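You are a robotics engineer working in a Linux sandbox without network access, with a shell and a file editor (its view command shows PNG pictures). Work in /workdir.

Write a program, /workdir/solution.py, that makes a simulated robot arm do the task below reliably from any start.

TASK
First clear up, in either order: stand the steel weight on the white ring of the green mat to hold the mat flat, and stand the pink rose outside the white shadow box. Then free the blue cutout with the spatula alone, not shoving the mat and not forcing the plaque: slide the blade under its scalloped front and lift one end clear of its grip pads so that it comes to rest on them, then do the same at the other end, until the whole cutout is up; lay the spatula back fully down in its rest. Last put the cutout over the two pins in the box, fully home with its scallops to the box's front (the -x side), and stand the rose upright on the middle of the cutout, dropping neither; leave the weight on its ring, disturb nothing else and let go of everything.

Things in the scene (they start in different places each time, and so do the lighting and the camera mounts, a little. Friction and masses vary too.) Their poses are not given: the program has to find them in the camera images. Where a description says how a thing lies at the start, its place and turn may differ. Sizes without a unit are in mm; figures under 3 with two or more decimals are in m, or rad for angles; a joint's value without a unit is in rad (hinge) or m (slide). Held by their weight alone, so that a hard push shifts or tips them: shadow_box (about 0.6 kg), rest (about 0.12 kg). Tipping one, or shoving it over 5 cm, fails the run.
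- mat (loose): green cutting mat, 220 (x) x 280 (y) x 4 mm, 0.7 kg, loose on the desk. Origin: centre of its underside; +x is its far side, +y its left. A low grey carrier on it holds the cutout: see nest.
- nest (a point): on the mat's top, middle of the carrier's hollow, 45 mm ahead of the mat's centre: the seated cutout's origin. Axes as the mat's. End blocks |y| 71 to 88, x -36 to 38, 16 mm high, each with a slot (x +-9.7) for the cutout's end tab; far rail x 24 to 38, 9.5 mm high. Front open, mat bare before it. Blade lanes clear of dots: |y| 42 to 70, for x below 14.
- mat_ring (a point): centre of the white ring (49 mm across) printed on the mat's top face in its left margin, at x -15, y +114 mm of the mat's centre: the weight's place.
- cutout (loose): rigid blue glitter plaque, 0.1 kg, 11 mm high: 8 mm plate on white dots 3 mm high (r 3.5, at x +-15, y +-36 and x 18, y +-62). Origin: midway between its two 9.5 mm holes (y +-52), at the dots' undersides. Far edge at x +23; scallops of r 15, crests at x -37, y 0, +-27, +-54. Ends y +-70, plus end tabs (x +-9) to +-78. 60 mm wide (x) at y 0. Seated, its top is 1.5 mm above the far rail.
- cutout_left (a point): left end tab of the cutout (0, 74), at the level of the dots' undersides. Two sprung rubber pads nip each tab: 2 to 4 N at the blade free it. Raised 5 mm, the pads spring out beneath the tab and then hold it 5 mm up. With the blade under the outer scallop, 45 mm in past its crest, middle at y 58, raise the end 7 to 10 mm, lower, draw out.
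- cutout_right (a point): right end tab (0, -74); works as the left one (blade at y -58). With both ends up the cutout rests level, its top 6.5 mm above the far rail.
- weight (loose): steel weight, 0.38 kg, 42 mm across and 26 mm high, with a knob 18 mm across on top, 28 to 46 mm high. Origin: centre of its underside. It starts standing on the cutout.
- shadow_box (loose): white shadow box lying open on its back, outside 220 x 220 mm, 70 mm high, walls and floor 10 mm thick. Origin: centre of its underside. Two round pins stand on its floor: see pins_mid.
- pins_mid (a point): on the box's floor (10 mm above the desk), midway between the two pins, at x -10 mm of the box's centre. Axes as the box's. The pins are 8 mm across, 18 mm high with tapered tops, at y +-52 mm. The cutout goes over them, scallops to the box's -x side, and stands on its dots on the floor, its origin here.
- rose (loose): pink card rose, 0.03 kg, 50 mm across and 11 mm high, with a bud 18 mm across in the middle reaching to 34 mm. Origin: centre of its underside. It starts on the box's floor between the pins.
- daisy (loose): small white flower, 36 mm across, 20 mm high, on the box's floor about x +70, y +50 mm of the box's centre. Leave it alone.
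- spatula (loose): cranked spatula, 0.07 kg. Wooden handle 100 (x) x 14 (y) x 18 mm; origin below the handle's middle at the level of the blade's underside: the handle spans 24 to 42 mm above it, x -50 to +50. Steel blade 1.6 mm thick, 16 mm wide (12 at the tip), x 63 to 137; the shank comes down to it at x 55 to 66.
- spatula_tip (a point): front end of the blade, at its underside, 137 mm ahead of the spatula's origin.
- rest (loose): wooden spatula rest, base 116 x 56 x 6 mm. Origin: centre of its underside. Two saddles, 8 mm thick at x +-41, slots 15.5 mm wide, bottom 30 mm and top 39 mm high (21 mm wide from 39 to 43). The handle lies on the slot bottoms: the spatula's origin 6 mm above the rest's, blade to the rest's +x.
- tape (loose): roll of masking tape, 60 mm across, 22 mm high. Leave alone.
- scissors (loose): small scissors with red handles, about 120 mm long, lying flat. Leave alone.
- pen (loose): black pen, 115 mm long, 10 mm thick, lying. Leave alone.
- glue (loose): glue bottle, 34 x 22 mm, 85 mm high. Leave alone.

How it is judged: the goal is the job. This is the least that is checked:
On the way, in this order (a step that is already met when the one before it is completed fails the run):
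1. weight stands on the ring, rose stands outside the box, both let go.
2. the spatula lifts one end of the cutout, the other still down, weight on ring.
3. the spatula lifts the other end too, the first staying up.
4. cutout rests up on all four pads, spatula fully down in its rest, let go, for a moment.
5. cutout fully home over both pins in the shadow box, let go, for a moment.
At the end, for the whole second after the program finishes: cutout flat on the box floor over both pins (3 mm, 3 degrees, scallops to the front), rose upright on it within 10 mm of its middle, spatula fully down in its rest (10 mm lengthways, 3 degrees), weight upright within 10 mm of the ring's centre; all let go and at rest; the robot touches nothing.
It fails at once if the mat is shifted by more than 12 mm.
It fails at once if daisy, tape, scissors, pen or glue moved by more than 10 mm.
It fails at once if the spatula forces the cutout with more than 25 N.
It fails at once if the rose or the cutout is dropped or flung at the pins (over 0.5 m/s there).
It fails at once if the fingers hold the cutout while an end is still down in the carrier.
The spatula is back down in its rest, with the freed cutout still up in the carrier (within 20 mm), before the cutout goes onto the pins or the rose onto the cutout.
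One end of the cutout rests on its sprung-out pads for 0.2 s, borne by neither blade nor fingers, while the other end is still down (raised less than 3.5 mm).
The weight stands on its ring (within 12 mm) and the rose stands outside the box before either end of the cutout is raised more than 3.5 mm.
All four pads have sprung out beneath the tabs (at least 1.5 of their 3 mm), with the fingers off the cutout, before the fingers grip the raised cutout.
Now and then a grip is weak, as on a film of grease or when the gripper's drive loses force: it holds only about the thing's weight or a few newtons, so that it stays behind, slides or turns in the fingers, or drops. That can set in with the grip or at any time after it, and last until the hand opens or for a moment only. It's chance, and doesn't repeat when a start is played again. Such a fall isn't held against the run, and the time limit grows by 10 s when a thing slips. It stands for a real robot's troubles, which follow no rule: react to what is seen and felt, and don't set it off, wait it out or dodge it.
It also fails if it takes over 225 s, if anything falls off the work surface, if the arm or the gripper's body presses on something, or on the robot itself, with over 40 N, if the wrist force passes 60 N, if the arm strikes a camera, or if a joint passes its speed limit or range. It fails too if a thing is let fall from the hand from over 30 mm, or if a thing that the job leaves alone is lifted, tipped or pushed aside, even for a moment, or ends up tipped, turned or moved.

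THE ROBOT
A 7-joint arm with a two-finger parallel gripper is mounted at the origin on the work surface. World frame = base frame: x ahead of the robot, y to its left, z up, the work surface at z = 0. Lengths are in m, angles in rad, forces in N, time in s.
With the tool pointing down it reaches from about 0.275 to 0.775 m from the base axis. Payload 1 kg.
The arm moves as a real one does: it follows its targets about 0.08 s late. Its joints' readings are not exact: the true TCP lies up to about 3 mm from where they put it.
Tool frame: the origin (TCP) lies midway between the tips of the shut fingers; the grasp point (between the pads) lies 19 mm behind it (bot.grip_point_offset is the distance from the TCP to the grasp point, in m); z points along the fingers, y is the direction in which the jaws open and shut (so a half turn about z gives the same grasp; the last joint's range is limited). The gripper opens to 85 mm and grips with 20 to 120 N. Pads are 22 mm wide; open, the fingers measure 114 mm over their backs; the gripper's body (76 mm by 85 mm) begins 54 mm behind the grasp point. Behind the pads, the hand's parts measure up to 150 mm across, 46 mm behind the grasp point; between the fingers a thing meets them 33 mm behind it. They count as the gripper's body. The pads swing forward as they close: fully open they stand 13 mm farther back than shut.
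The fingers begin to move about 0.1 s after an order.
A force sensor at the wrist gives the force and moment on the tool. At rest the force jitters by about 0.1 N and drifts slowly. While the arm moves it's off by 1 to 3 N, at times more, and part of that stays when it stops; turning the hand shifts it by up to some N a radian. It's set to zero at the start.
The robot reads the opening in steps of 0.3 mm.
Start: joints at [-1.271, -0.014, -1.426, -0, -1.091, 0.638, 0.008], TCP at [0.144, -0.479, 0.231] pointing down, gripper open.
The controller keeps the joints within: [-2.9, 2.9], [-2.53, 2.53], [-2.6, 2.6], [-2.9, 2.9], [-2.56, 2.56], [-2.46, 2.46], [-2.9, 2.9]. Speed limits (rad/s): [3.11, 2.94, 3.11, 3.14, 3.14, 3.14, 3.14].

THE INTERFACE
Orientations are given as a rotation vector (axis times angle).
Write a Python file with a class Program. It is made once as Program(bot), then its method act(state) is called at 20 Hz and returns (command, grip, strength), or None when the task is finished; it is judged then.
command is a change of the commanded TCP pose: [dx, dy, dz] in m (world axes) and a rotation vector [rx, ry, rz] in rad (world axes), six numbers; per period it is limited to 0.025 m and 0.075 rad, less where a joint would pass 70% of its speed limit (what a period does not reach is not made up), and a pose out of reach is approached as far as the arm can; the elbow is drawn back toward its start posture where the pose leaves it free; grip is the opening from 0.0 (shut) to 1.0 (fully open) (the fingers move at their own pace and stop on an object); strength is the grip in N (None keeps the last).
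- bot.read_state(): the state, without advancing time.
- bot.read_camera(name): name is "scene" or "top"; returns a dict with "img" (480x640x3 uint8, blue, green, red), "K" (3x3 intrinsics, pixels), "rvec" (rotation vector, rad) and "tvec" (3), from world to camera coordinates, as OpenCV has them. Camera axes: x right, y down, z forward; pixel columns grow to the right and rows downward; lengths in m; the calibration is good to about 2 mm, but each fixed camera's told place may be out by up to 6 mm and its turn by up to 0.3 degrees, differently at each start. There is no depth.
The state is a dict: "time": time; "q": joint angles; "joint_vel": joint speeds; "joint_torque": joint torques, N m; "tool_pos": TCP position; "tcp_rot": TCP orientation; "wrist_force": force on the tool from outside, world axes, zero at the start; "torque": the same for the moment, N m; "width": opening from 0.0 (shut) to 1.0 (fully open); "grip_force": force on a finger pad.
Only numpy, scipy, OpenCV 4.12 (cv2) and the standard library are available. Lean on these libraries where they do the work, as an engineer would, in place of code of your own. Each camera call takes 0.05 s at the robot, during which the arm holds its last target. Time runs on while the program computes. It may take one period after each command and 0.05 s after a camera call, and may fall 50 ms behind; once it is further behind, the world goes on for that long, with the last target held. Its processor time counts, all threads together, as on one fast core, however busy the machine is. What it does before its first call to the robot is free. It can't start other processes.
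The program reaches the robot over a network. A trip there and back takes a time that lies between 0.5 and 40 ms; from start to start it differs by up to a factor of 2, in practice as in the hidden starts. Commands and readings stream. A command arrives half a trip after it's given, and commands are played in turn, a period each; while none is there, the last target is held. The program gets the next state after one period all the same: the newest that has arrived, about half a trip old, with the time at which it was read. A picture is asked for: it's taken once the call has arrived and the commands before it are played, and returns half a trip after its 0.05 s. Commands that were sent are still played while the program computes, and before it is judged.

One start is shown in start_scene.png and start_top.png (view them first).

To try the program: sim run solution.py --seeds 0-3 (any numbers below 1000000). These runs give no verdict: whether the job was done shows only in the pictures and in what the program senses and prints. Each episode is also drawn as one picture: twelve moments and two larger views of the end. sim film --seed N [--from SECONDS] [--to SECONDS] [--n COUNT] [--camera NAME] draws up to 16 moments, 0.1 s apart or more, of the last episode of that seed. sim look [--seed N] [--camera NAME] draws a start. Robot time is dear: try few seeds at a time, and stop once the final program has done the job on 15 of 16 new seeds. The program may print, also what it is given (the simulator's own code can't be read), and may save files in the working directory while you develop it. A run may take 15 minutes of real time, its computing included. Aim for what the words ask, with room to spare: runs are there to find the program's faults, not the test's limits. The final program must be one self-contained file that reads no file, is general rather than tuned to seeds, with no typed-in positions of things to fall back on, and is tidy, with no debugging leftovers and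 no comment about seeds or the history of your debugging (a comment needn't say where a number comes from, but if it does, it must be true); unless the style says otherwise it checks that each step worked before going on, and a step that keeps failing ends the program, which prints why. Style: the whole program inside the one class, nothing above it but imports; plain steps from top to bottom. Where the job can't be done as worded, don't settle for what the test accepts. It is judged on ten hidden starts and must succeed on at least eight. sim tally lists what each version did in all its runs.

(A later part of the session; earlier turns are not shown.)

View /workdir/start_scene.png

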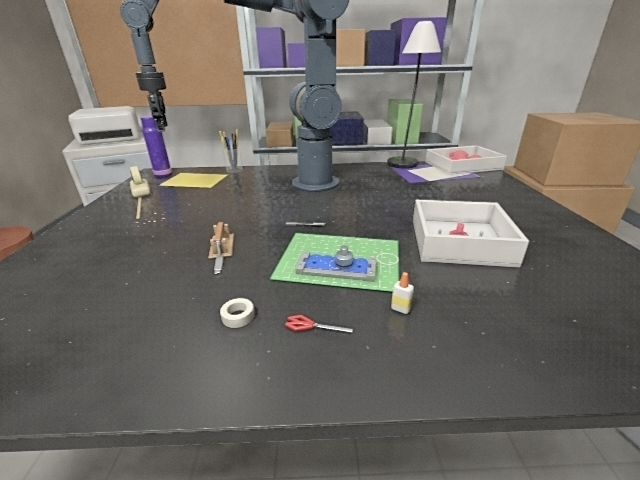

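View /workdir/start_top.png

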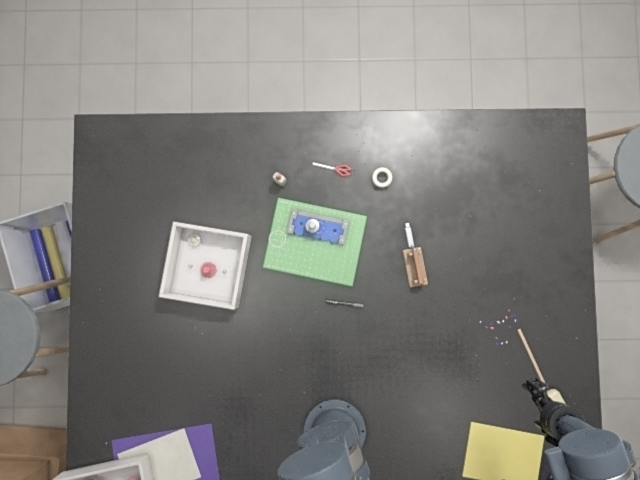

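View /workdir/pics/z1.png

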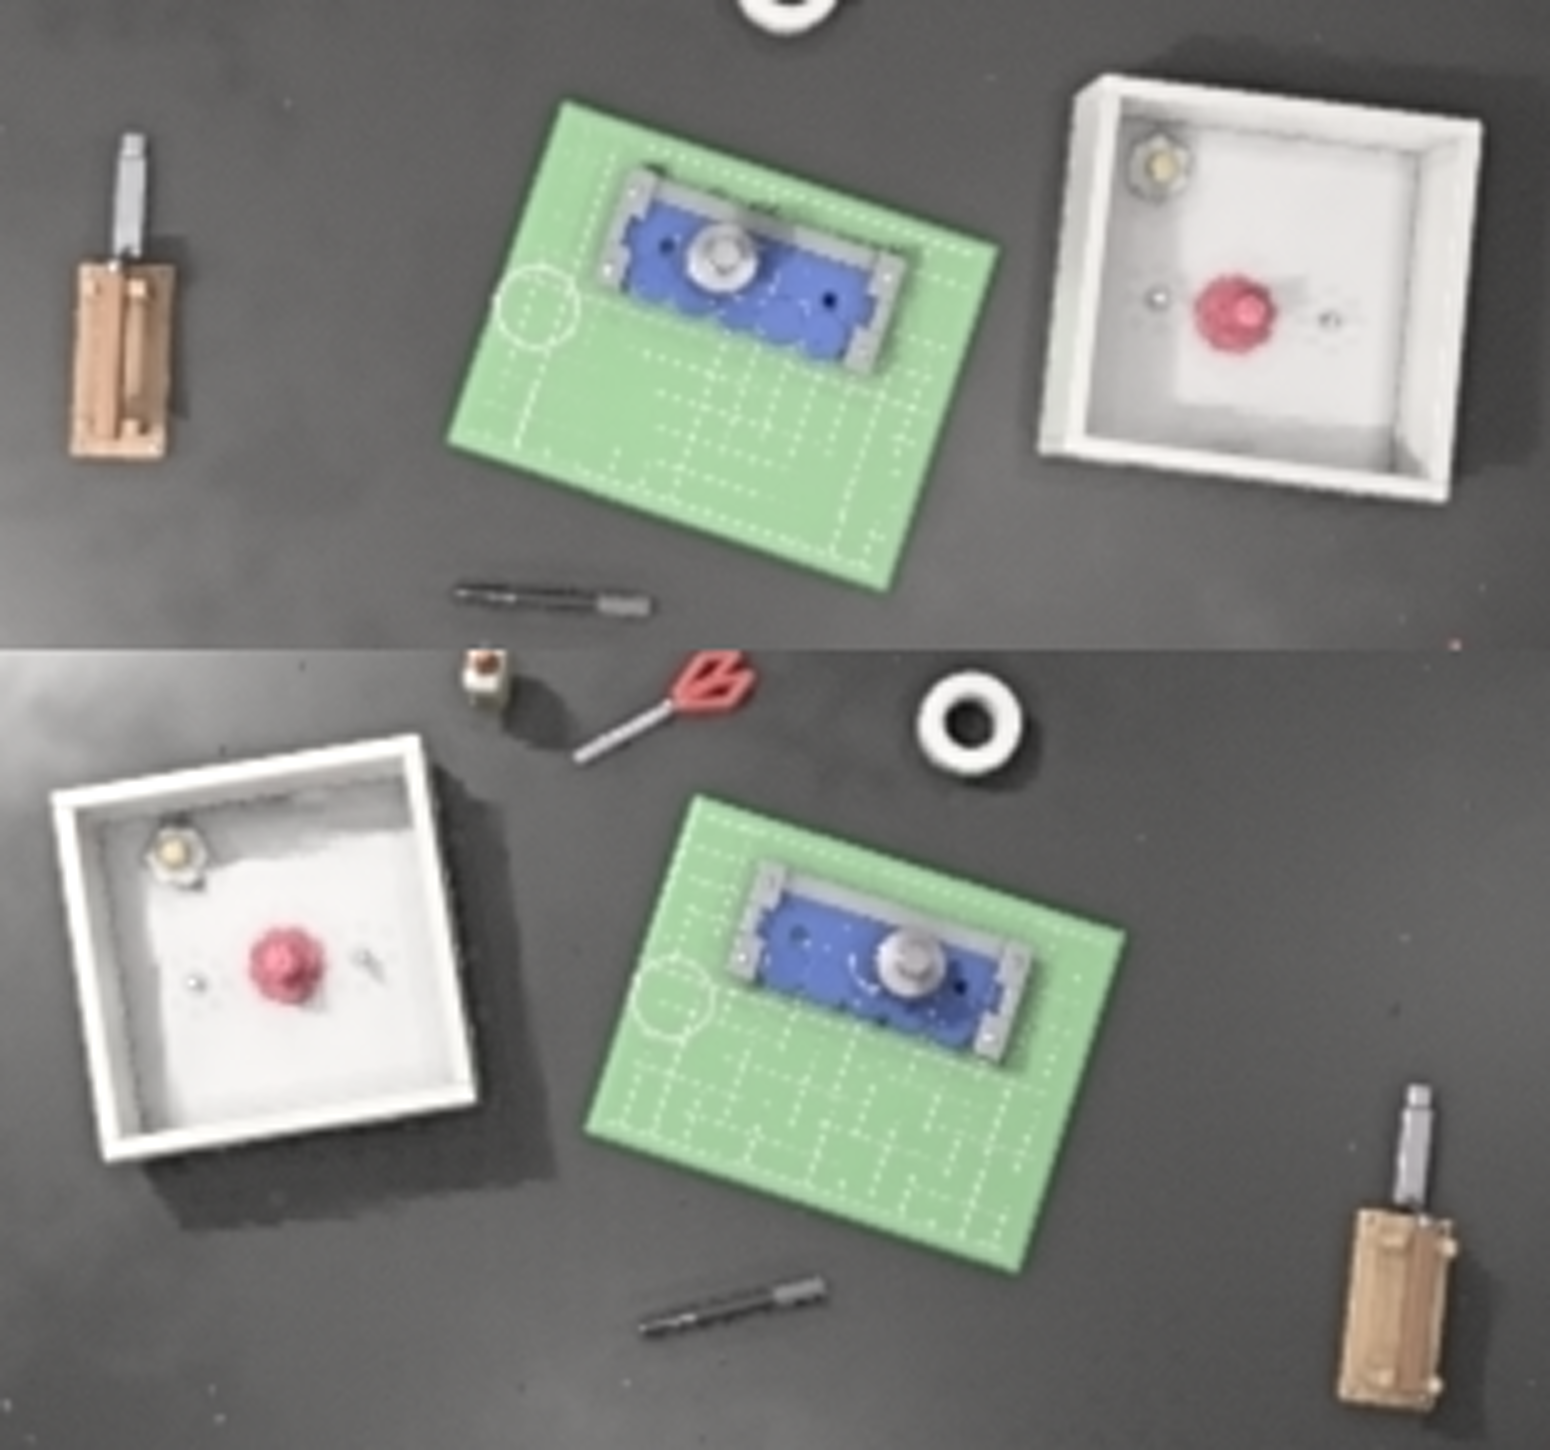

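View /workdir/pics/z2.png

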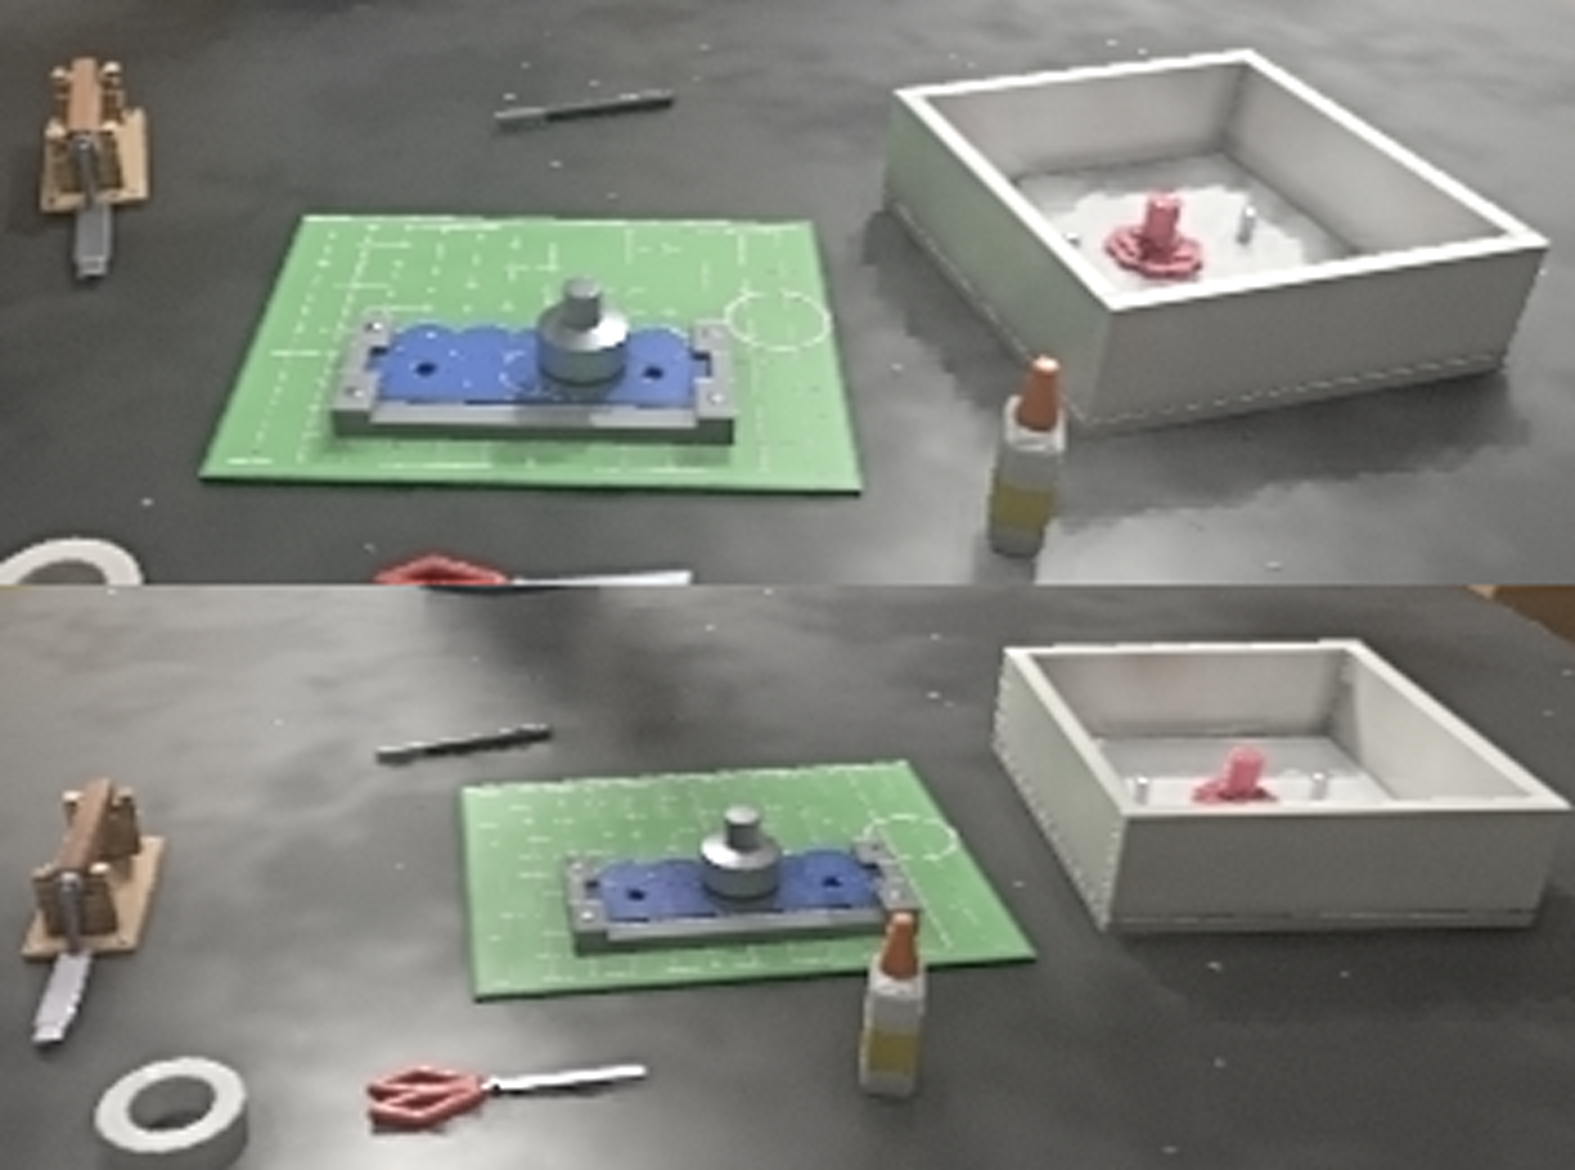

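```bash
cd /workdir; cat > dev/v3.py <<'E'
import pickle,cv2,numpy as np
D=[pickle.load(open(f'data/s{i}.pkl','rb')) for i in range(12)]
def av(d,n): return np.mean([c['img'] for c in d[n]],0).astype(np.float32)
a=av(D[4],'top')[205:305,145:425]
y=cv2.cvtColor(a/255,cv2.COLOR_BGR2YCrCb)
o=np.vstack([a]+[cv2.cvtColor((y[...,k]-.5)*255*5+128,cv2.COLOR_GRAY2BGR) for k in(1,2)])
cv2.imwrite('pics/z1.png',cv2.resize(o.clip(0,255).astype(np.uint8),None,fx=5,fy=5,interpolation=cv2.INTER_NEAREST))
np.set_printoptions(linewidth=220)
print((y[30:80:3,104:114,0]*255).round().astype(int)); print(((y[30:80:3,104:114,1]-.5)*255).round().astype(int))
E
python3 dev/v3.py
cat > dev/probe.py <<'E'
import numpy as np, pickle
from scipy.spatial.transform import Rotation as Rot
class Program:
    def __init__(s, bot):
        s.bot=bot; s.g=s.run(); s.L=[]; s.grip=1.; s.tag=''
    def act(s, st):
        s.st=st
        r=next(s.g,None)
        s.L.append((s.tag,s.p.copy(),st))
        if r is None: pickle.dump(s.L,open('data/probe.pkl','wb'))
        return r
    def step(s,p,R=None):
        R=R or s.R
        c=np.r_[p-s.p,(R*s.R.inv()).as_rotvec()]; s.p=np.array(p); s.R=R
        return c,s.grip,40
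    def move(s,p,yaw,v=.25):
        p=np.array(p);R=Rot.from_euler('xz',[np.pi,yaw]);p0=s.p;R0=s.R;w=(R*R0.inv()).as_rotvec()
        n=int(max(np.linalg.norm(p-p0)/v,np.linalg.norm(w)/.8,.4)*20)
        for i in range(1,n+1):
            u=.5-.5*np.cos(np.pi*i/n); yield s.step(p0+u*(p-p0),Rot.from_rotvec(w*u)*R0)
        yield from s.wait(12)
    def wait(s,n):
        for i in range(n): yield s.step(s.p)
    def run(s):
        s.p=s.st['tool_pos'].copy(); s.R=Rot.from_rotvec(s.st['tcp_rot'])
        s.tag='move'; yield from s.move([.33,-.22,.1],0)
        for g,v in((0,.005),(.21,.01),(.45,.005),(.7,.005),(.85,.005),(1,.005)):
            s.grip=g; s.tag='m%g'%g
            yield from s.move([.33,-.22,.008-.012*g**3],0)
            f0=s.st['wrist_force'][2]; s.tag='t%g'%g
            for i in range(120):
                yield s.step(s.p-[0,0,v/20])
                if s.st['wrist_force'][2]-f0>4: break
            s.tag='w%g'%g
            yield from s.wait(8)
            s.tag='up'
            yield from s.move([.33,-.22,.02],0)
        s.tag='side'
        for i in range(40): yield s.step(s.p+[.0007,0,0])
        yield from s.wait(10)
        s.tag='far'; yield from s.move([.4,0,.15],1.57); yield from s.move([.45,.3,.15],1.57);yield from s.move([.25,.17,.15],1.57)
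E
sim run dev/probe.py --seeds 4; python3 - <<'E'
import pickle,numpy as np
np.set_printoptions(linewidth=200,suppress=True,precision=2)
L=pickle.load(open('/workdir/data/probe.pkl','rb'))
for i,(t,p,s) in enumerate(L):
    if t in('t0','w0','t0.21','w0.21') and i%2==0 or i%7==0 or (i+1<len(L) and L[i+1][0]!=t): print(t,round(s['time'],2),(p*1e3).round(1),(s['tool_pos']-p)*1e3,s['wrist_force'],s['torque'],round(s['width'],2))
print(s['q'])
E
```

View /workdir/pics/z1.png

```text
[[ 89  88  81  93 151 187 189 184 183 185]
 [ 88  87  81  97 152 189 189 187 184 185]
 [ 90  86  80  95 150 189 190 187 184 186]
 [ 91  87  79  94 150 188 189 186 184 185]
 [ 90  89  82  96 151 187 189 185 183 182]
 [ 94  90  83  96 151 187 189 185 183 182]
 [ 95  88  84  96 152 189 190 188 190 204]
 [ 93  91  83  95 156 206 213 198 186 184]
 [ 91  88  84 117 191 204 191 188 187 187]
 [ 92  88  85 130 207 198 192 190 188 188]
 [ 93  90  82  96 160 211 201 192 188 187]
 [ 95  91  85  95 151 192 198 204 207 213]
 [ 96  92  86 100 153 195 198 194 192 190]
 [ 97  93  86  97 155 197 199 196 192 191]
 [ 95  94  89  98 154 196 200 195 194 192]
 [ 96  93  87  99 155 196 199 196 193 192]
 [ 99  96  89  99 155 198 200 198 195 192]]
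[[ -1  -2  -4  -8 -12 -15 -16 -16 -16 -15]
 [  0  -2  -5  -8 -12 -15 -16 -16 -16 -16]
 [  0  -2  -4  -8 -12 -14 -16 -16 -16 -15]
 [  0  -2  -4  -8 -12 -14 -16 -16 -16 -15]
 [  0  -2  -5  -8 -12 -15 -16 -17 -17 -17]
 [  0  -2  -5  -8 -12 -15 -16 -17 -17 -17]
 [  0  -2  -5  -8 -11 -13 -14 -15 -14 -14]
 [  0  -1  -4  -6  -9 -11 -13 -14 -15 -15]
 [  0  -1  -2  -4  -7 -11 -13 -15 -17 -17]
 [  0   0  -2  -4  -7 -10 -13 -16 -17 -17]
 [  0  -1  -3  -6  -9 -11 -13 -14 -15 -16]
 [  0  -2  -5  -8 -11 -13 -14 -14 -14 -14]
 [ -1  -2  -5  -9 -12 -15 -17 -17 -17 -17]
 [  0  -2  -5  -9 -12 -15 -17 -17 -17 -16]
 [  0  -2  -5  -9 -12 -15 -17 -17 -17 -17]
 [  0  -2  -5  -9 -13 -16 -17 -18 -18 -18]
 [  0  -2  -5  -9 -13 -16 -17 -18 -18 -18]]
seed 4: ran (35.92 s)
  peaks (forces smoothed over 0.04 s; joint_speed as a share of its limit): {'wrist_N': 25.9, 'joint_speed': 0.43}
seed 4 drawn, picture: /workdir/pics/film_13_4.png
1 run
move 0.0 [ 144.2 -477.9  230.3] [-0.48 -0.66  0.34] [0. 0. 0.] [ 0.01 -0.01  0.01] 1.0
move 0.33 [ 172.7 -438.3  210.4] [-17.91 -27.45  14.86] [-0.62 -1.27 -0.11] [-0.02 -0.01 -0.  ] 1.0
move 0.68 [ 232.2 -355.8  168.7] [-28.59 -41.5   22.01] [ 0.96 -1.23  1.44] [-0.04 -0.02  0.01] 1.0
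move 1.03 [ 293.9 -270.1  125.3] [-25.46 -36.83  19.87] [ 3.46 -0.96  0.12] [-0.04 -0.09  0.03] 1.0
move 1.38 [ 328.1 -222.6  101.3] [-11.08 -13.91  10.06] [ 5.31 -0.44 -1.59] [-0.02 -0.15  0.04] 1.0
move 1.73 [ 330. -220.  100.] [ 0.2  -0.27  1.94] [ 4.8  -1.58 -0.16] [-0.04 -0.14  0.04] 1.0
move 2.08 [ 330. -220.  100.] [ 0.34 -0.36  1.02] [ 4.74 -1.35  0.09] [-0.04 -0.13  0.06] 1.0
m0 2.43 [ 330.  -220.    11.5] [ 3.88 -3.   49.49] [ 4.79 -1.99  0.77] [-0.06 -0.16  0.05] 0.75
m0 2.78 [ 330. -220.    8.] [-3.85  1.94 -3.88] [ 4.12 -1.37  0.02] [-0.04 -0.14  0.04] 0.11
m0 3.08 [ 330. -220.    8.] [-0.22 -0.09  0.16] [ 4.45 -1.41 -0.18] [-0.05 -0.13  0.04] 0.0
t0 3.13 [ 330.  -220.     7.8] [-0.14 -0.14  0.5 ] [ 4.21 -1.15  0.19] [-0.04 -0.13  0.04] 0.0
t0 3.18 [ 330.  -220.     7.5] [-0.08 -0.18  0.82] [ 4.55 -1.27  0.23] [-0.03 -0.14  0.03] 0.0
t0 3.28 [ 330. -220.    7.] [ 0.1  -0.3   1.36] [ 4.59 -1.35  0.06] [-0.05 -0.14  0.04] 0.0
t0 3.38 [ 330.  -220.     6.5] [ 0.4  -0.5   1.89] [ 4.88 -1.08  0.24] [-0.04 -0.13  0.04] 0.0
t0 3.48 [ 330. -220.    6.] [ 0.69 -0.69  2.41] [ 4.91 -1.19  0.05] [-0.04 -0.15  0.04] 0.0
t0 3.58 [ 330.  -220.     5.5] [ 1.26 -1.06  2.93] [ 4.83 -1.2   0.26] [-0.05 -0.15  0.04] 0.0
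t0 3.68 [ 330. -220.    5.] [ 1.66 -1.33  3.46] [ 4.82 -1.12 -0.09] [-0.03 -0.15  0.04] 0.0
t0 3.78 [ 330.  -220.     4.5] [ 2.1  -1.61  3.99] [ 4.62 -0.99  0.04] [-0.03 -0.13  0.04] 0.0
t0 3.83 [ 330.  -220.     4.3] [ 2.27 -1.73  4.17] [ 4.54 -1.02  0.31] [-0.03 -0.13  0.05] 0.0
t0 3.88 [ 330. -220.    4.] [ 2.3  -1.74  4.13] [ 4.23 -1.07 -0.17] [-0.03 -0.14  0.05] 0.0
t0 3.98 [ 330.  -220.     3.5] [ 2.17 -1.66  3.74] [ 4.46 -1.33  0.15] [-0.04 -0.12  0.04] 0.0
t0 4.08 [ 330. -220.    3.] [ 1.78 -1.4   3.13] [ 4.43 -1.47 -0.29] [-0.04 -0.15  0.05] 0.0
t0 4.18 [ 330.  -220.     2.5] [ 0.92 -0.84  2.26] [ 4.34 -1.94  0.22] [-0.05 -0.12  0.04] 0.0
t0 4.28 [ 330. -220.    2.] [ 0.43 -0.52  1.76] [ 4.87 -1.6  -0.42] [-0.05 -0.15  0.04] 0.0
t0 4.38 [ 330.  -220.     1.5] [ 0.3  -0.43  1.6 ] [ 4.55 -1.49 -0.02] [-0.05 -0.15  0.04] 0.0
t0 4.48 [ 330. -220.    1.] [ 0.24 -0.4   1.53] [ 4.5  -1.47 -0.11] [-0.05 -0.14  0.04] 0.0
t0 4.53 [ 330.  -220.     0.8] [ 0.21 -0.38  1.5 ] [ 4.76 -1.36 -0.13] [-0.04 -0.14  0.04] 0.0
t0 4.58 [ 330.  -220.     0.5] [ 0.18 -0.35  1.48] [ 4.56 -1.17 -0.05] [-0.04 -0.14  0.04] 0.0
t0 4.68 [ 330. -220.    0.] [ 0.14 -0.34  1.44] [ 4.87 -1.49 -0.26] [-0.04 -0.16  0.04] 0.0
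t0 4.73 [ 330.  -220.    -0.2] [ 0.12 -0.31  1.42] [ 4.81 -1.25  0.22] [-0.03 -0.14  0.03] 0.0
w0 4.78 [ 330.  -220.    -0.2] [ 0.12 -0.32  1.35] [ 3.33 -0.68 11.3 ] [0.09 0.1  0.05] 0.0
w0 4.88 [ 330.  -220.    -0.2] [ 0.14 -0.33  1.34] [ 2.3  -0.29 12.74] [0.17 0.29 0.04] 0.0
w0 4.98 [ 330.  -220.    -0.2] [ 0.14 -0.33  1.34] [ 2.42 -0.22 12.89] [0.18 0.28 0.04] 0.0
w0 5.08 [ 330.  -220.    -0.2] [ 0.13 -0.33  1.34] [ 2.54 -0.18 12.6 ] [0.18 0.29 0.04] 0.0
w0 5.13 [ 330.  -220.    -0.2] [ 0.13 -0.33  1.34] [ 2.51 -0.27 12.9 ] [0.18 0.31 0.04] 0.0
up 5.23 [ 330.  -220.     2.7] [ 0.14 -0.33 -1.62] [ 2.53 -0.36 12.67] [0.18 0.29 0.05] 0.0
up 5.58 [ 330. -220.   20.] [-2.83  1.62 -8.12] [ 4.9  -0.46  0.36] [-0.03 -0.14  0.05] 0.0
up 5.93 [ 330. -220.   20.] [ 0.36 -0.46  0.55] [ 4.46 -1.25  0.01] [-0.04 -0.14  0.04] 0.0
up 6.13 [ 330. -220.   20.] [ 0.16 -0.34  0.55] [ 4.64 -1.06 -0.17] [-0.04 -0.14  0.05] 0.0
m0.21 6.28 [ 330.  -220.    16.3] [ 0.1  -0.3   4.27] [ 4.45 -1.46 -0.04] [-0.04 -0.14  0.04] 0.0
m0.21 6.63 [ 330.  -220.     7.9] [ 1.   -0.89  3.75] [ 4.67 -1.66 -0.26] [-0.06 -0.14  0.04] 0.21
m0.21 6.98 [ 330.  -220.     7.9] [ 0.1  -0.3   0.86] [ 5.1  -1.55  0.15] [-0.05 -0.15  0.05] 0.21
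m0.21 7.13 [ 330.  -220.     7.9] [ 0.21 -0.37  0.87] [ 4.88 -1.62  0.16] [-0.06 -0.14  0.04] 0.21
t0.21 7.18 [ 330.  -220.     7.4] [ 0.23 -0.39  1.37] [ 5.1  -1.5   0.17] [-0.05 -0.15  0.06] 0.21
t0.21 7.28 [ 330.  -220.     6.4] [ 0.33 -0.45  2.37] [ 5.1  -1.42  0.09] [-0.04 -0.15  0.05] 0.21
t0.21 7.33 [ 330.  -220.     5.9] [ 0.52 -0.58  2.7 ] [ 5.27 -1.31  0.38] [-0.04 -0.15  0.04] 0.21
t0.21 7.38 [ 330.  -220.     5.4] [ 0.51 -0.58  2.7 ] [ 4.81 -1.4   0.06] [-0.04 -0.15  0.04] 0.21
t0.21 7.48 [ 330.  -220.     4.4] [ 0.16 -0.34  2.32] [ 4.35 -1.58  0.19] [-0.04 -0.14  0.04] 0.21
t0.21 7.58 [ 330.  -220.     3.4] [ 0.   -0.24  2.1 ] [ 4.35 -1.31 -0.16] [-0.04 -0.14  0.05] 0.21
t0.21 7.68 [ 330.  -220.     2.4] [ 0.04 -0.26  2.11] [ 4.71 -1.47 -0.2 ] [-0.04 -0.15  0.05] 0.21
t0.21 7.78 [ 330.  -220.     1.4] [ 0.09 -0.3   2.15] [ 4.84 -1.34 -0.04] [-0.04 -0.15  0.05] 0.21
t0.21 7.88 [ 330.  -220.     0.4] [ 0.09 -0.3   2.16] [ 5.64 -1.24  0.11] [-0.04 -0.15  0.04] 0.21
t0.21 7.98 [ 330.  -220.    -0.6] [ 0.08 -0.3   2.15] [ 4.75 -0.74  0.04] [-0.03 -0.13  0.04] 0.21
w0.21 8.03 [ 330.  -220.    -0.6] [ 0.1  -0.32  1.86] [ 2.92  0.73 19.46] [0.19 0.23 0.04] 0.21
w0.21 8.08 [ 330.  -220.    -0.6] [ 0.09 -0.36  1.84] [ 2.52  2.72 24.84] [0.64 0.29 0.04] 0.21
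w0.21 8.18 [ 330.  -220.    -0.6] [ 0.08 -0.35  1.83] [ 2.19  3.21 25.26] [0.72 0.37 0.05] 0.21
w0.21 8.28 [ 330.  -220.    -0.6] [ 0.09 -0.36  1.83] [ 2.04  3.2  25.48] [0.73 0.37 0.06] 0.21
w0.21 8.38 [ 330.  -220.    -0.6] [ 0.09 -0.36  1.84] [ 2.35  3.12 25.27] [0.72 0.37 0.06] 0.21
up 8.73 [ 330.  -220.    19.2] [ -2.18   1.06 -15.81] [ 4.78 -1.33 -0.9 ] [-0.05 -0.14  0.05] 0.21
up 9.08 [ 330. -220.   20.] [ 0.32 -0.59  0.22] [ 4.56 -1.26  0.06] [-0.04 -0.15  0.05] 0.21
up 9.38 [ 330. -220.   20.] [-0.14 -0.3   0.21] [ 4.46 -1.32  0.1 ] [-0.04 -0.13  0.03] 0.21
m0.45 9.43 [ 330.  -220.    19.5] [-0.18 -0.28  0.71] [ 4.41 -1.12 -0.11] [-0.05 -0.13  0.04] 0.21
m0.45 9.78 [ 330.  -220.     6.9] [ 2.95 -2.33 10.41] [ 5.13 -1.87  0.81] [-0.07 -0.17  0.04] 0.45
m0.45 10.13 [ 330.  -220.     6.9] [ 0.01 -0.41  0.99] [ 4.56 -1.37 -0.  ] [-0.04 -0.14  0.05] 0.45
m0.45 10.38 [ 330.  -220.     6.9] [ 0.23 -0.56  1.01] [ 4.58 -1.36  0.25] [-0.04 -0.13  0.04] 0.45
t0.45 10.48 [ 330.  -220.     6.4] [ 0.28 -0.58  1.52] [ 4.49 -1.39  0.16] [-0.04 -0.14  0.04] 0.45
t0.45 10.83 [ 330.  -220.     4.7] [-0.11 -0.33  1.27] [ 4.65 -1.49 -0.04] [-0.05 -0.14  0.03] 0.45
t0.45 11.18 [ 330.  -220.     2.9] [-0.   -0.41  1.38] [ 4.63 -1.42  0.17] [-0.03 -0.14  0.03] 0.45
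t0.45 11.53 [ 330.  -220.     1.2] [ 0.01 -0.4   1.39] [ 4.39 -0.99 -0.02] [-0.04 -0.13  0.04] 0.45
t0.45 11.88 [ 330.  -220.    -0.6] [ 0.02 -0.41  1.39] [ 4.46 -1.29  0.25] [-0.04 -0.15  0.03] 0.45
t0.45 12.03 [ 330.  -220.    -1.3] [ 0.01 -0.41  1.39] [ 4.88 -1.51  0.12] [-0.04 -0.15  0.04] 0.45
w0.45 12.23 [ 330.  -220.    -1.3] [ 0.04 -0.44  1.11] [ 2.7  -0.58 11.54] [-0.16  0.26 -0.  ] 0.45
w0.45 12.43 [ 330.  -220.    -1.3] [ 0.03 -0.45  1.12] [ 2.64 -0.65 11.61] [-0.16  0.27 -0.  ] 0.45
up 12.58 [ 330.  -220.     5.2] [ 0.04 -0.43 -5.47] [ 2.86 -0.72 11.5 ] [-0.16  0.27  0.01] 0.45
up 12.93 [ 330. -220.   20.] [-1.03  0.28 -3.62] [ 4.21 -1.87  0.79] [-0.05 -0.14  0.05] 0.45
up 13.28 [ 330. -220.   20.] [ 0.31 -0.59  0.67] [ 4.57 -0.94  0.32] [-0.03 -0.14  0.05] 0.45
up 13.43 [ 330. -220.   20.] [ 0.18 -0.51  0.67] [ 4.65 -0.82  0.01] [-0.04 -0.13  0.04] 0.45
m0.7 13.63 [ 330.  -220.    11.9] [ 0.2  -0.34  8.72] [ 4.67 -1.04  0.21] [-0.03 -0.14  0.03] 0.47
m0.7 13.98 [ 330.  -220.     3.9] [-0.65  0.26  1.  ] [ 4.33 -0.88  0.1 ] [-0.03 -0.14  0.04] 0.7
m0.7 14.33 [ 330.  -220.     3.9] [-0.27  0.01  0.31] [ 4.58 -1.36 -0.05] [-0.04 -0.15  0.04] 0.7
m0.7 14.43 [ 330.  -220.     3.9] [-0.19 -0.04  0.33] [ 4.66 -1.29  0.26] [-0.03 -0.15  0.05] 0.7
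t0.7 14.68 [ 330.  -220.     2.6] [ 0.26 -0.35  1.6 ] [ 4.66 -1.03  0.08] [-0.05 -0.14  0.05] 0.7
t0.7 15.03 [ 330.  -220.     0.9] [ 0.6  -0.57  1.99] [ 4.62 -1.47 -0.03] [-0.05 -0.15  0.03] 0.7
t0.7 15.38 [ 330.  -220.    -0.9] [ 0.16 -0.27  1.44] [ 4.82 -1.32  0.34] [-0.04 -0.13  0.04] 0.7
t0.7 15.73 [ 330.  -220.    -2.6] [ 0.11 -0.25  1.39] [ 4.63 -1.49  0.14] [-0.04 -0.14  0.05] 0.7
t0.7 16.08 [ 330.  -220.    -4.4] [ 0.12 -0.24  1.39] [ 4.37 -1.41  0.27] [-0.05 -0.14  0.05] 0.7
t0.7 16.23 [ 330.  -220.    -5.1] [ 0.11 -0.25  1.39] [ 3.86 -1.42  0.07] [-0.04 -0.13  0.05] 0.7
w0.7 16.43 [ 330.  -220.    -5.1] [ 0.14 -0.28  1.17] [ 1.77 -0.79 11.97] [-0.28  0.32 -0.02] 0.7
w0.7 16.63 [ 330.  -220.    -5.1] [ 0.15 -0.3   1.18] [ 1.84 -0.68 12.  ] [-0.28  0.34 -0.04] 0.7
up 16.78 [ 330.  -220.     2.6] [ 0.14 -0.3  -6.57] [ 1.84 -0.77 12.05] [-0.28  0.33 -0.03] 0.7
up 17.13 [ 330. -220.   20.] [-0.46  0.13 -3.2 ] [ 4.29 -1.98  0.72] [-0.05 -0.14  0.04] 0.7
up 17.48 [ 330. -220.   20.] [ 0.77 -0.68  1.16] [ 4.81 -1.33 -0.03] [-0.04 -0.15  0.04] 0.7
up 17.63 [ 330. -220.   20.] [ 0.64 -0.59  1.15] [ 4.85 -1.33 -0.04] [-0.03 -0.14  0.04] 0.7
m0.85 17.83 [ 330.  -220.    10.3] [ 0.59 -0.55 10.83] [ 4.82 -1.15  0.14] [-0.03 -0.14  0.04] 0.72
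m0.85 18.18 [ 330.  -220.     0.6] [-1.47  0.78  0.04] [ 4.26 -1.8  -0.42] [-0.04 -0.13  0.05] 0.85
m0.85 18.53 [ 330.  -220.     0.6] [-0.83  0.37 -0.37] [ 4.93 -1.77  0.1 ] [-0.05 -0.15  0.04] 0.85
m0.85 18.63 [ 330.  -220.     0.6] [-0.77  0.33 -0.37] [ 4.61 -1.56  0.13] [-0.05 -0.15  0.05] 0.85
t0.85 18.88 [ 330.  -220.    -0.6] [-0.3   0.03  0.9 ] [ 4.35 -1.75  0.22] [-0.05 -0.13  0.04] 0.85
t0.85 19.23 [ 330.  -220.    -2.4] [ 1.14 -0.92  2.73] [ 4.46 -1.06 -0.02] [-0.04 -0.14  0.04] 0.85
t0.85 19.58 [ 330.  -220.    -4.1] [ 0.73 -0.65  2.09] [ 4.46 -1.28  0.01] [-0.02 -0.14  0.05] 0.85
t0.85 19.93 [ 330.  -220.    -5.9] [ 0.19 -0.3   1.47] [ 4.44 -0.98  0.36] [-0.03 -0.13  0.04] 0.85
t0.85 20.28 [ 330.  -220.    -7.6] [ 0.12 -0.25  1.39] [ 4.64 -1.42  0.38] [-0.04 -0.14  0.03] 0.85
t0.85 20.48 [ 330.  -220.    -8.6] [ 0.11 -0.24  1.39] [ 4.81 -1.38  0.44] [-0.04 -0.14  0.05] 0.85
w0.85 20.63 [ 330.  -220.    -8.6] [ 0.15 -0.29  1.21] [ 2.06 -0.27 12.85] [-0.36  0.34 -0.05] 0.85
w0.85 20.88 [ 330.  -220.    -8.6] [ 0.14 -0.29  1.2 ] [ 2.11 -0.17 12.68] [-0.35  0.35 -0.06] 0.85
up 20.98 [ 330.  -220.    -4.4] [ 0.16 -0.3  -2.98] [ 2.16 -0.21 12.86] [-0.35  0.34 -0.06] 0.85
up 21.33 [ 330. -220.   20.] [-2.32  1.35 -8.91] [ 4.02 -1.1  -0.32] [-0.04 -0.14  0.04] 0.85
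up 21.68 [ 330. -220.   20.] [ 1.1  -0.89  1.51] [ 4.42 -0.87  0.41] [-0.02 -0.14  0.04] 0.85
up 21.88 [ 330. -220.   20.] [ 0.91 -0.76  1.49] [ 4.35 -1.25  0.36] [-0.04 -0.13  0.04] 0.85
m1 22.03 [ 330.  -220.    12.6] [ 0.86 -0.72  8.9 ] [ 4.69 -0.92  0.09] [-0.04 -0.13  0.04] 0.85
m1 22.38 [ 330. -220.   -4.] [-1.5   0.81  1.41] [ 5.96 -1.55 -0.87] [-0.04 -0.15  0.03] 1.0
m1 22.73 [ 330. -220.   -4.] [-1.41  0.76 -1.02] [ 4.6  -1.45  0.17] [-0.04 -0.13  0.05] 1.0
m1 22.88 [ 330. -220.   -4.] [-1.32  0.7  -1.01] [ 4.63 -1.48  0.2 ] [-0.04 -0.14  0.04] 1.0
t1 23.08 [ 330. -220.   -5.] [-1.08  0.53 -0.01] [ 4.29 -1.39  0.13] [-0.04 -0.14  0.05] 1.0
t1 23.43 [ 330.  -220.    -6.8] [ 0.32 -0.57  1.83] [ 4.34 -1.4   0.3 ] [-0.04 -0.13  0.04] 1.0
t1 23.78 [ 330.  -220.    -8.5] [ 1.75 -1.51  3.65] [ 4.37 -1.46  0.03] [-0.04 -0.14  0.04] 1.0
t1 24.13 [ 330.  -220.   -10.3] [ 1.05 -1.05  2.41] [ 4.6  -1.46  0.14] [-0.05 -0.14  0.05] 1.0
t1 24.48 [ 330. -220.  -12.] [ 0.13 -0.46  1.5 ] [ 4.73 -1.29 -0.22] [-0.04 -0.14  0.04] 1.0
t1 24.73 [ 330.  -220.   -13.3] [ 0.05 -0.39  1.42] [ 4.83 -1.22  0.11] [-0.05 -0.13  0.04] 1.0
w1 24.83 [ 330.  -220.   -13.3] [ 0.07 -0.42  1.21] [ 2.96  0.65 11.99] [-0.24  0.17 -0.03] 1.0
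w1 25.13 [ 330.  -220.   -13.3] [ 0.07 -0.41  1.2 ] [ 2.8   0.96 12.9 ] [-0.24  0.22 -0.04] 1.0
up 25.18 [ 330. -220.  -12.] [ 0.06 -0.4  -0.07] [ 2.61  0.91 12.81] [-0.23  0.22 -0.05] 1.0
up 25.53 [ 330. -220.   20.] [ -4.2    2.39 -17.06] [ 3.87 -2.36 -0.91] [-0.03 -0.1   0.04] 1.0
up 25.88 [ 330. -220.   20.] [ 1.5  -1.34  2.1 ] [ 4.72 -1.49  0.14] [-0.04 -0.14  0.03] 1.0
up 26.13 [ 330. -220.   20.] [ 1.26 -1.18  2.08] [ 4.56 -1.04  0.1 ] [-0.03 -0.14  0.05] 1.0
side 26.23 [ 331.4 -220.    20. ] [-0.18 -1.15  2.08] [ 4.79 -0.96  0.16] [-0.03 -0.14  0.04] 1.0
side 26.58 [ 336.3 -220.    20. ] [-4.83  0.86 -0.8 ] [ 4.82 -1.37 -0.02] [-0.04 -0.14  0.05] 1.0
side 26.93 [ 341.2 -220.    20. ] [-2.43 -0.1   0.47] [ 4.2  -1.13  0.03] [-0.04 -0.13  0.04] 1.0
side 27.28 [ 346.1 -220.    20. ] [-2.12 -0.25  0.6 ] [ 4.25 -1.15  0.22] [-0.04 -0.13  0.04] 1.0
side 27.63 [ 351. -220.   20.] [-2.07 -0.27  0.62] [ 4.12 -1.58  0.1 ] [-0.04 -0.13  0.05] 1.0
side 27.98 [ 355.9 -220.    20. ] [-2.07 -0.28  0.62] [ 4.17 -1.31  0.03] [-0.05 -0.13  0.04] 1.0
side 28.33 [ 358. -220.   20.] [ 0.29 -0.31  0.63] [ 4.57 -1.78 -0.03] [-0.04 -0.15  0.04] 1.0
side 28.63 [ 358. -220.   20.] [ 0.29 -0.29  0.61] [ 4.53 -1.53  0.02] [-0.05 -0.13  0.04] 1.0
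far 28.68 [ 358.1 -219.6   20.2] [ 0.23 -0.66  0.41] [ 4.43 -1.57  0.1 ] [-0.05 -0.14  0.04] 1.0
far 29.03 [ 362.2 -197.9   33. ] [ -1.46 -14.79  -8.28] [ 4.16 -1.11  0.28] [-0.05 -0.14  0.05] 1.0
far 29.38 [ 371.6 -149.    62. ] [ -2.28 -25.8  -13.05] [ 5.46 -0.52  0.32] [-0.03 -0.17  0.06] 1.0
far 29.73 [383.2 -88.   98. ] [ -6.62 -27.42 -18.48] [ 7.18 -0.32  0.03] [ 0.02 -0.2   0.07] 1.0
far 30.08 [393.5 -33.8 130. ] [ -4.82 -22.26 -14.71] [6.62 1.94 0.31] [ 0.07 -0.23  0.08] 1.0
far 30.43 [399.4  -3.2 148.1] [-1.87 -9.95 -6.64] [ 7.85  3.26 -0.64] [ 0.1  -0.23  0.1 ] 1.0
far 30.78 [400.   0. 150.] [ 0.46 -0.33  1.27] [6.92 3.53 0.16] [ 0.1  -0.22  0.09] 1.0
far 31.13 [400.   0. 150.] [-0.03 -0.33  0.76] [ 7.36  3.52 -0.29] [ 0.1  -0.21  0.09] 1.0
far 31.48 [407.3  43.9 150. ] [ -6.79 -35.21   0.61] [ 6.77  2.66 -0.36] [ 0.03 -0.22  0.08] 1.0
far 31.83 [428.3 169.6 150. ] [-11.91 -62.65   0.73] [7.3  3.89 0.93] [ 0.07 -0.21  0.1 ] 1.0
far 32.18 [446.7 279.9 150. ] [ -8.52 -41.73   0.4 ] [ 7.55  4.75 -0.28] [ 0.14 -0.23  0.08] 1.0
far 32.53 [450. 300. 150.] [-0.66 -0.35 -0.09] [ 6.83  3.99 -0.26] [ 0.16 -0.24  0.09] 1.0
far 32.88 [450. 300. 150.] [-0.28 -0.07  0.03] [6.92 3.37 0.19] [ 0.11 -0.22  0.08] 1.0
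far 33.23 [417.7 279.  150. ] [29.22 19.02  1.3 ] [8.59 3.85 0.41] [ 0.16 -0.31  0.08] 1.0
far 33.58 [309.8 208.9 150. ] [52.33 31.84  0.44] [ 6.36  3.74 -0.61] [ 0.11 -0.24  0.09] 1.0
far 33.93 [250. 170. 150.] [14.4   7.19  1.26] [6.55 3.62 0.19] [ 0.07 -0.16  0.09] 1.0
far 34.28 [250. 170. 150.] [ 0.12 -1.11  0.07] [6.91 3.4  0.13] [ 0.1  -0.21  0.1 ] 1.0
[ 0.61 -0.62 -2.05  0.   -1.36  0.35 -0.96]
```

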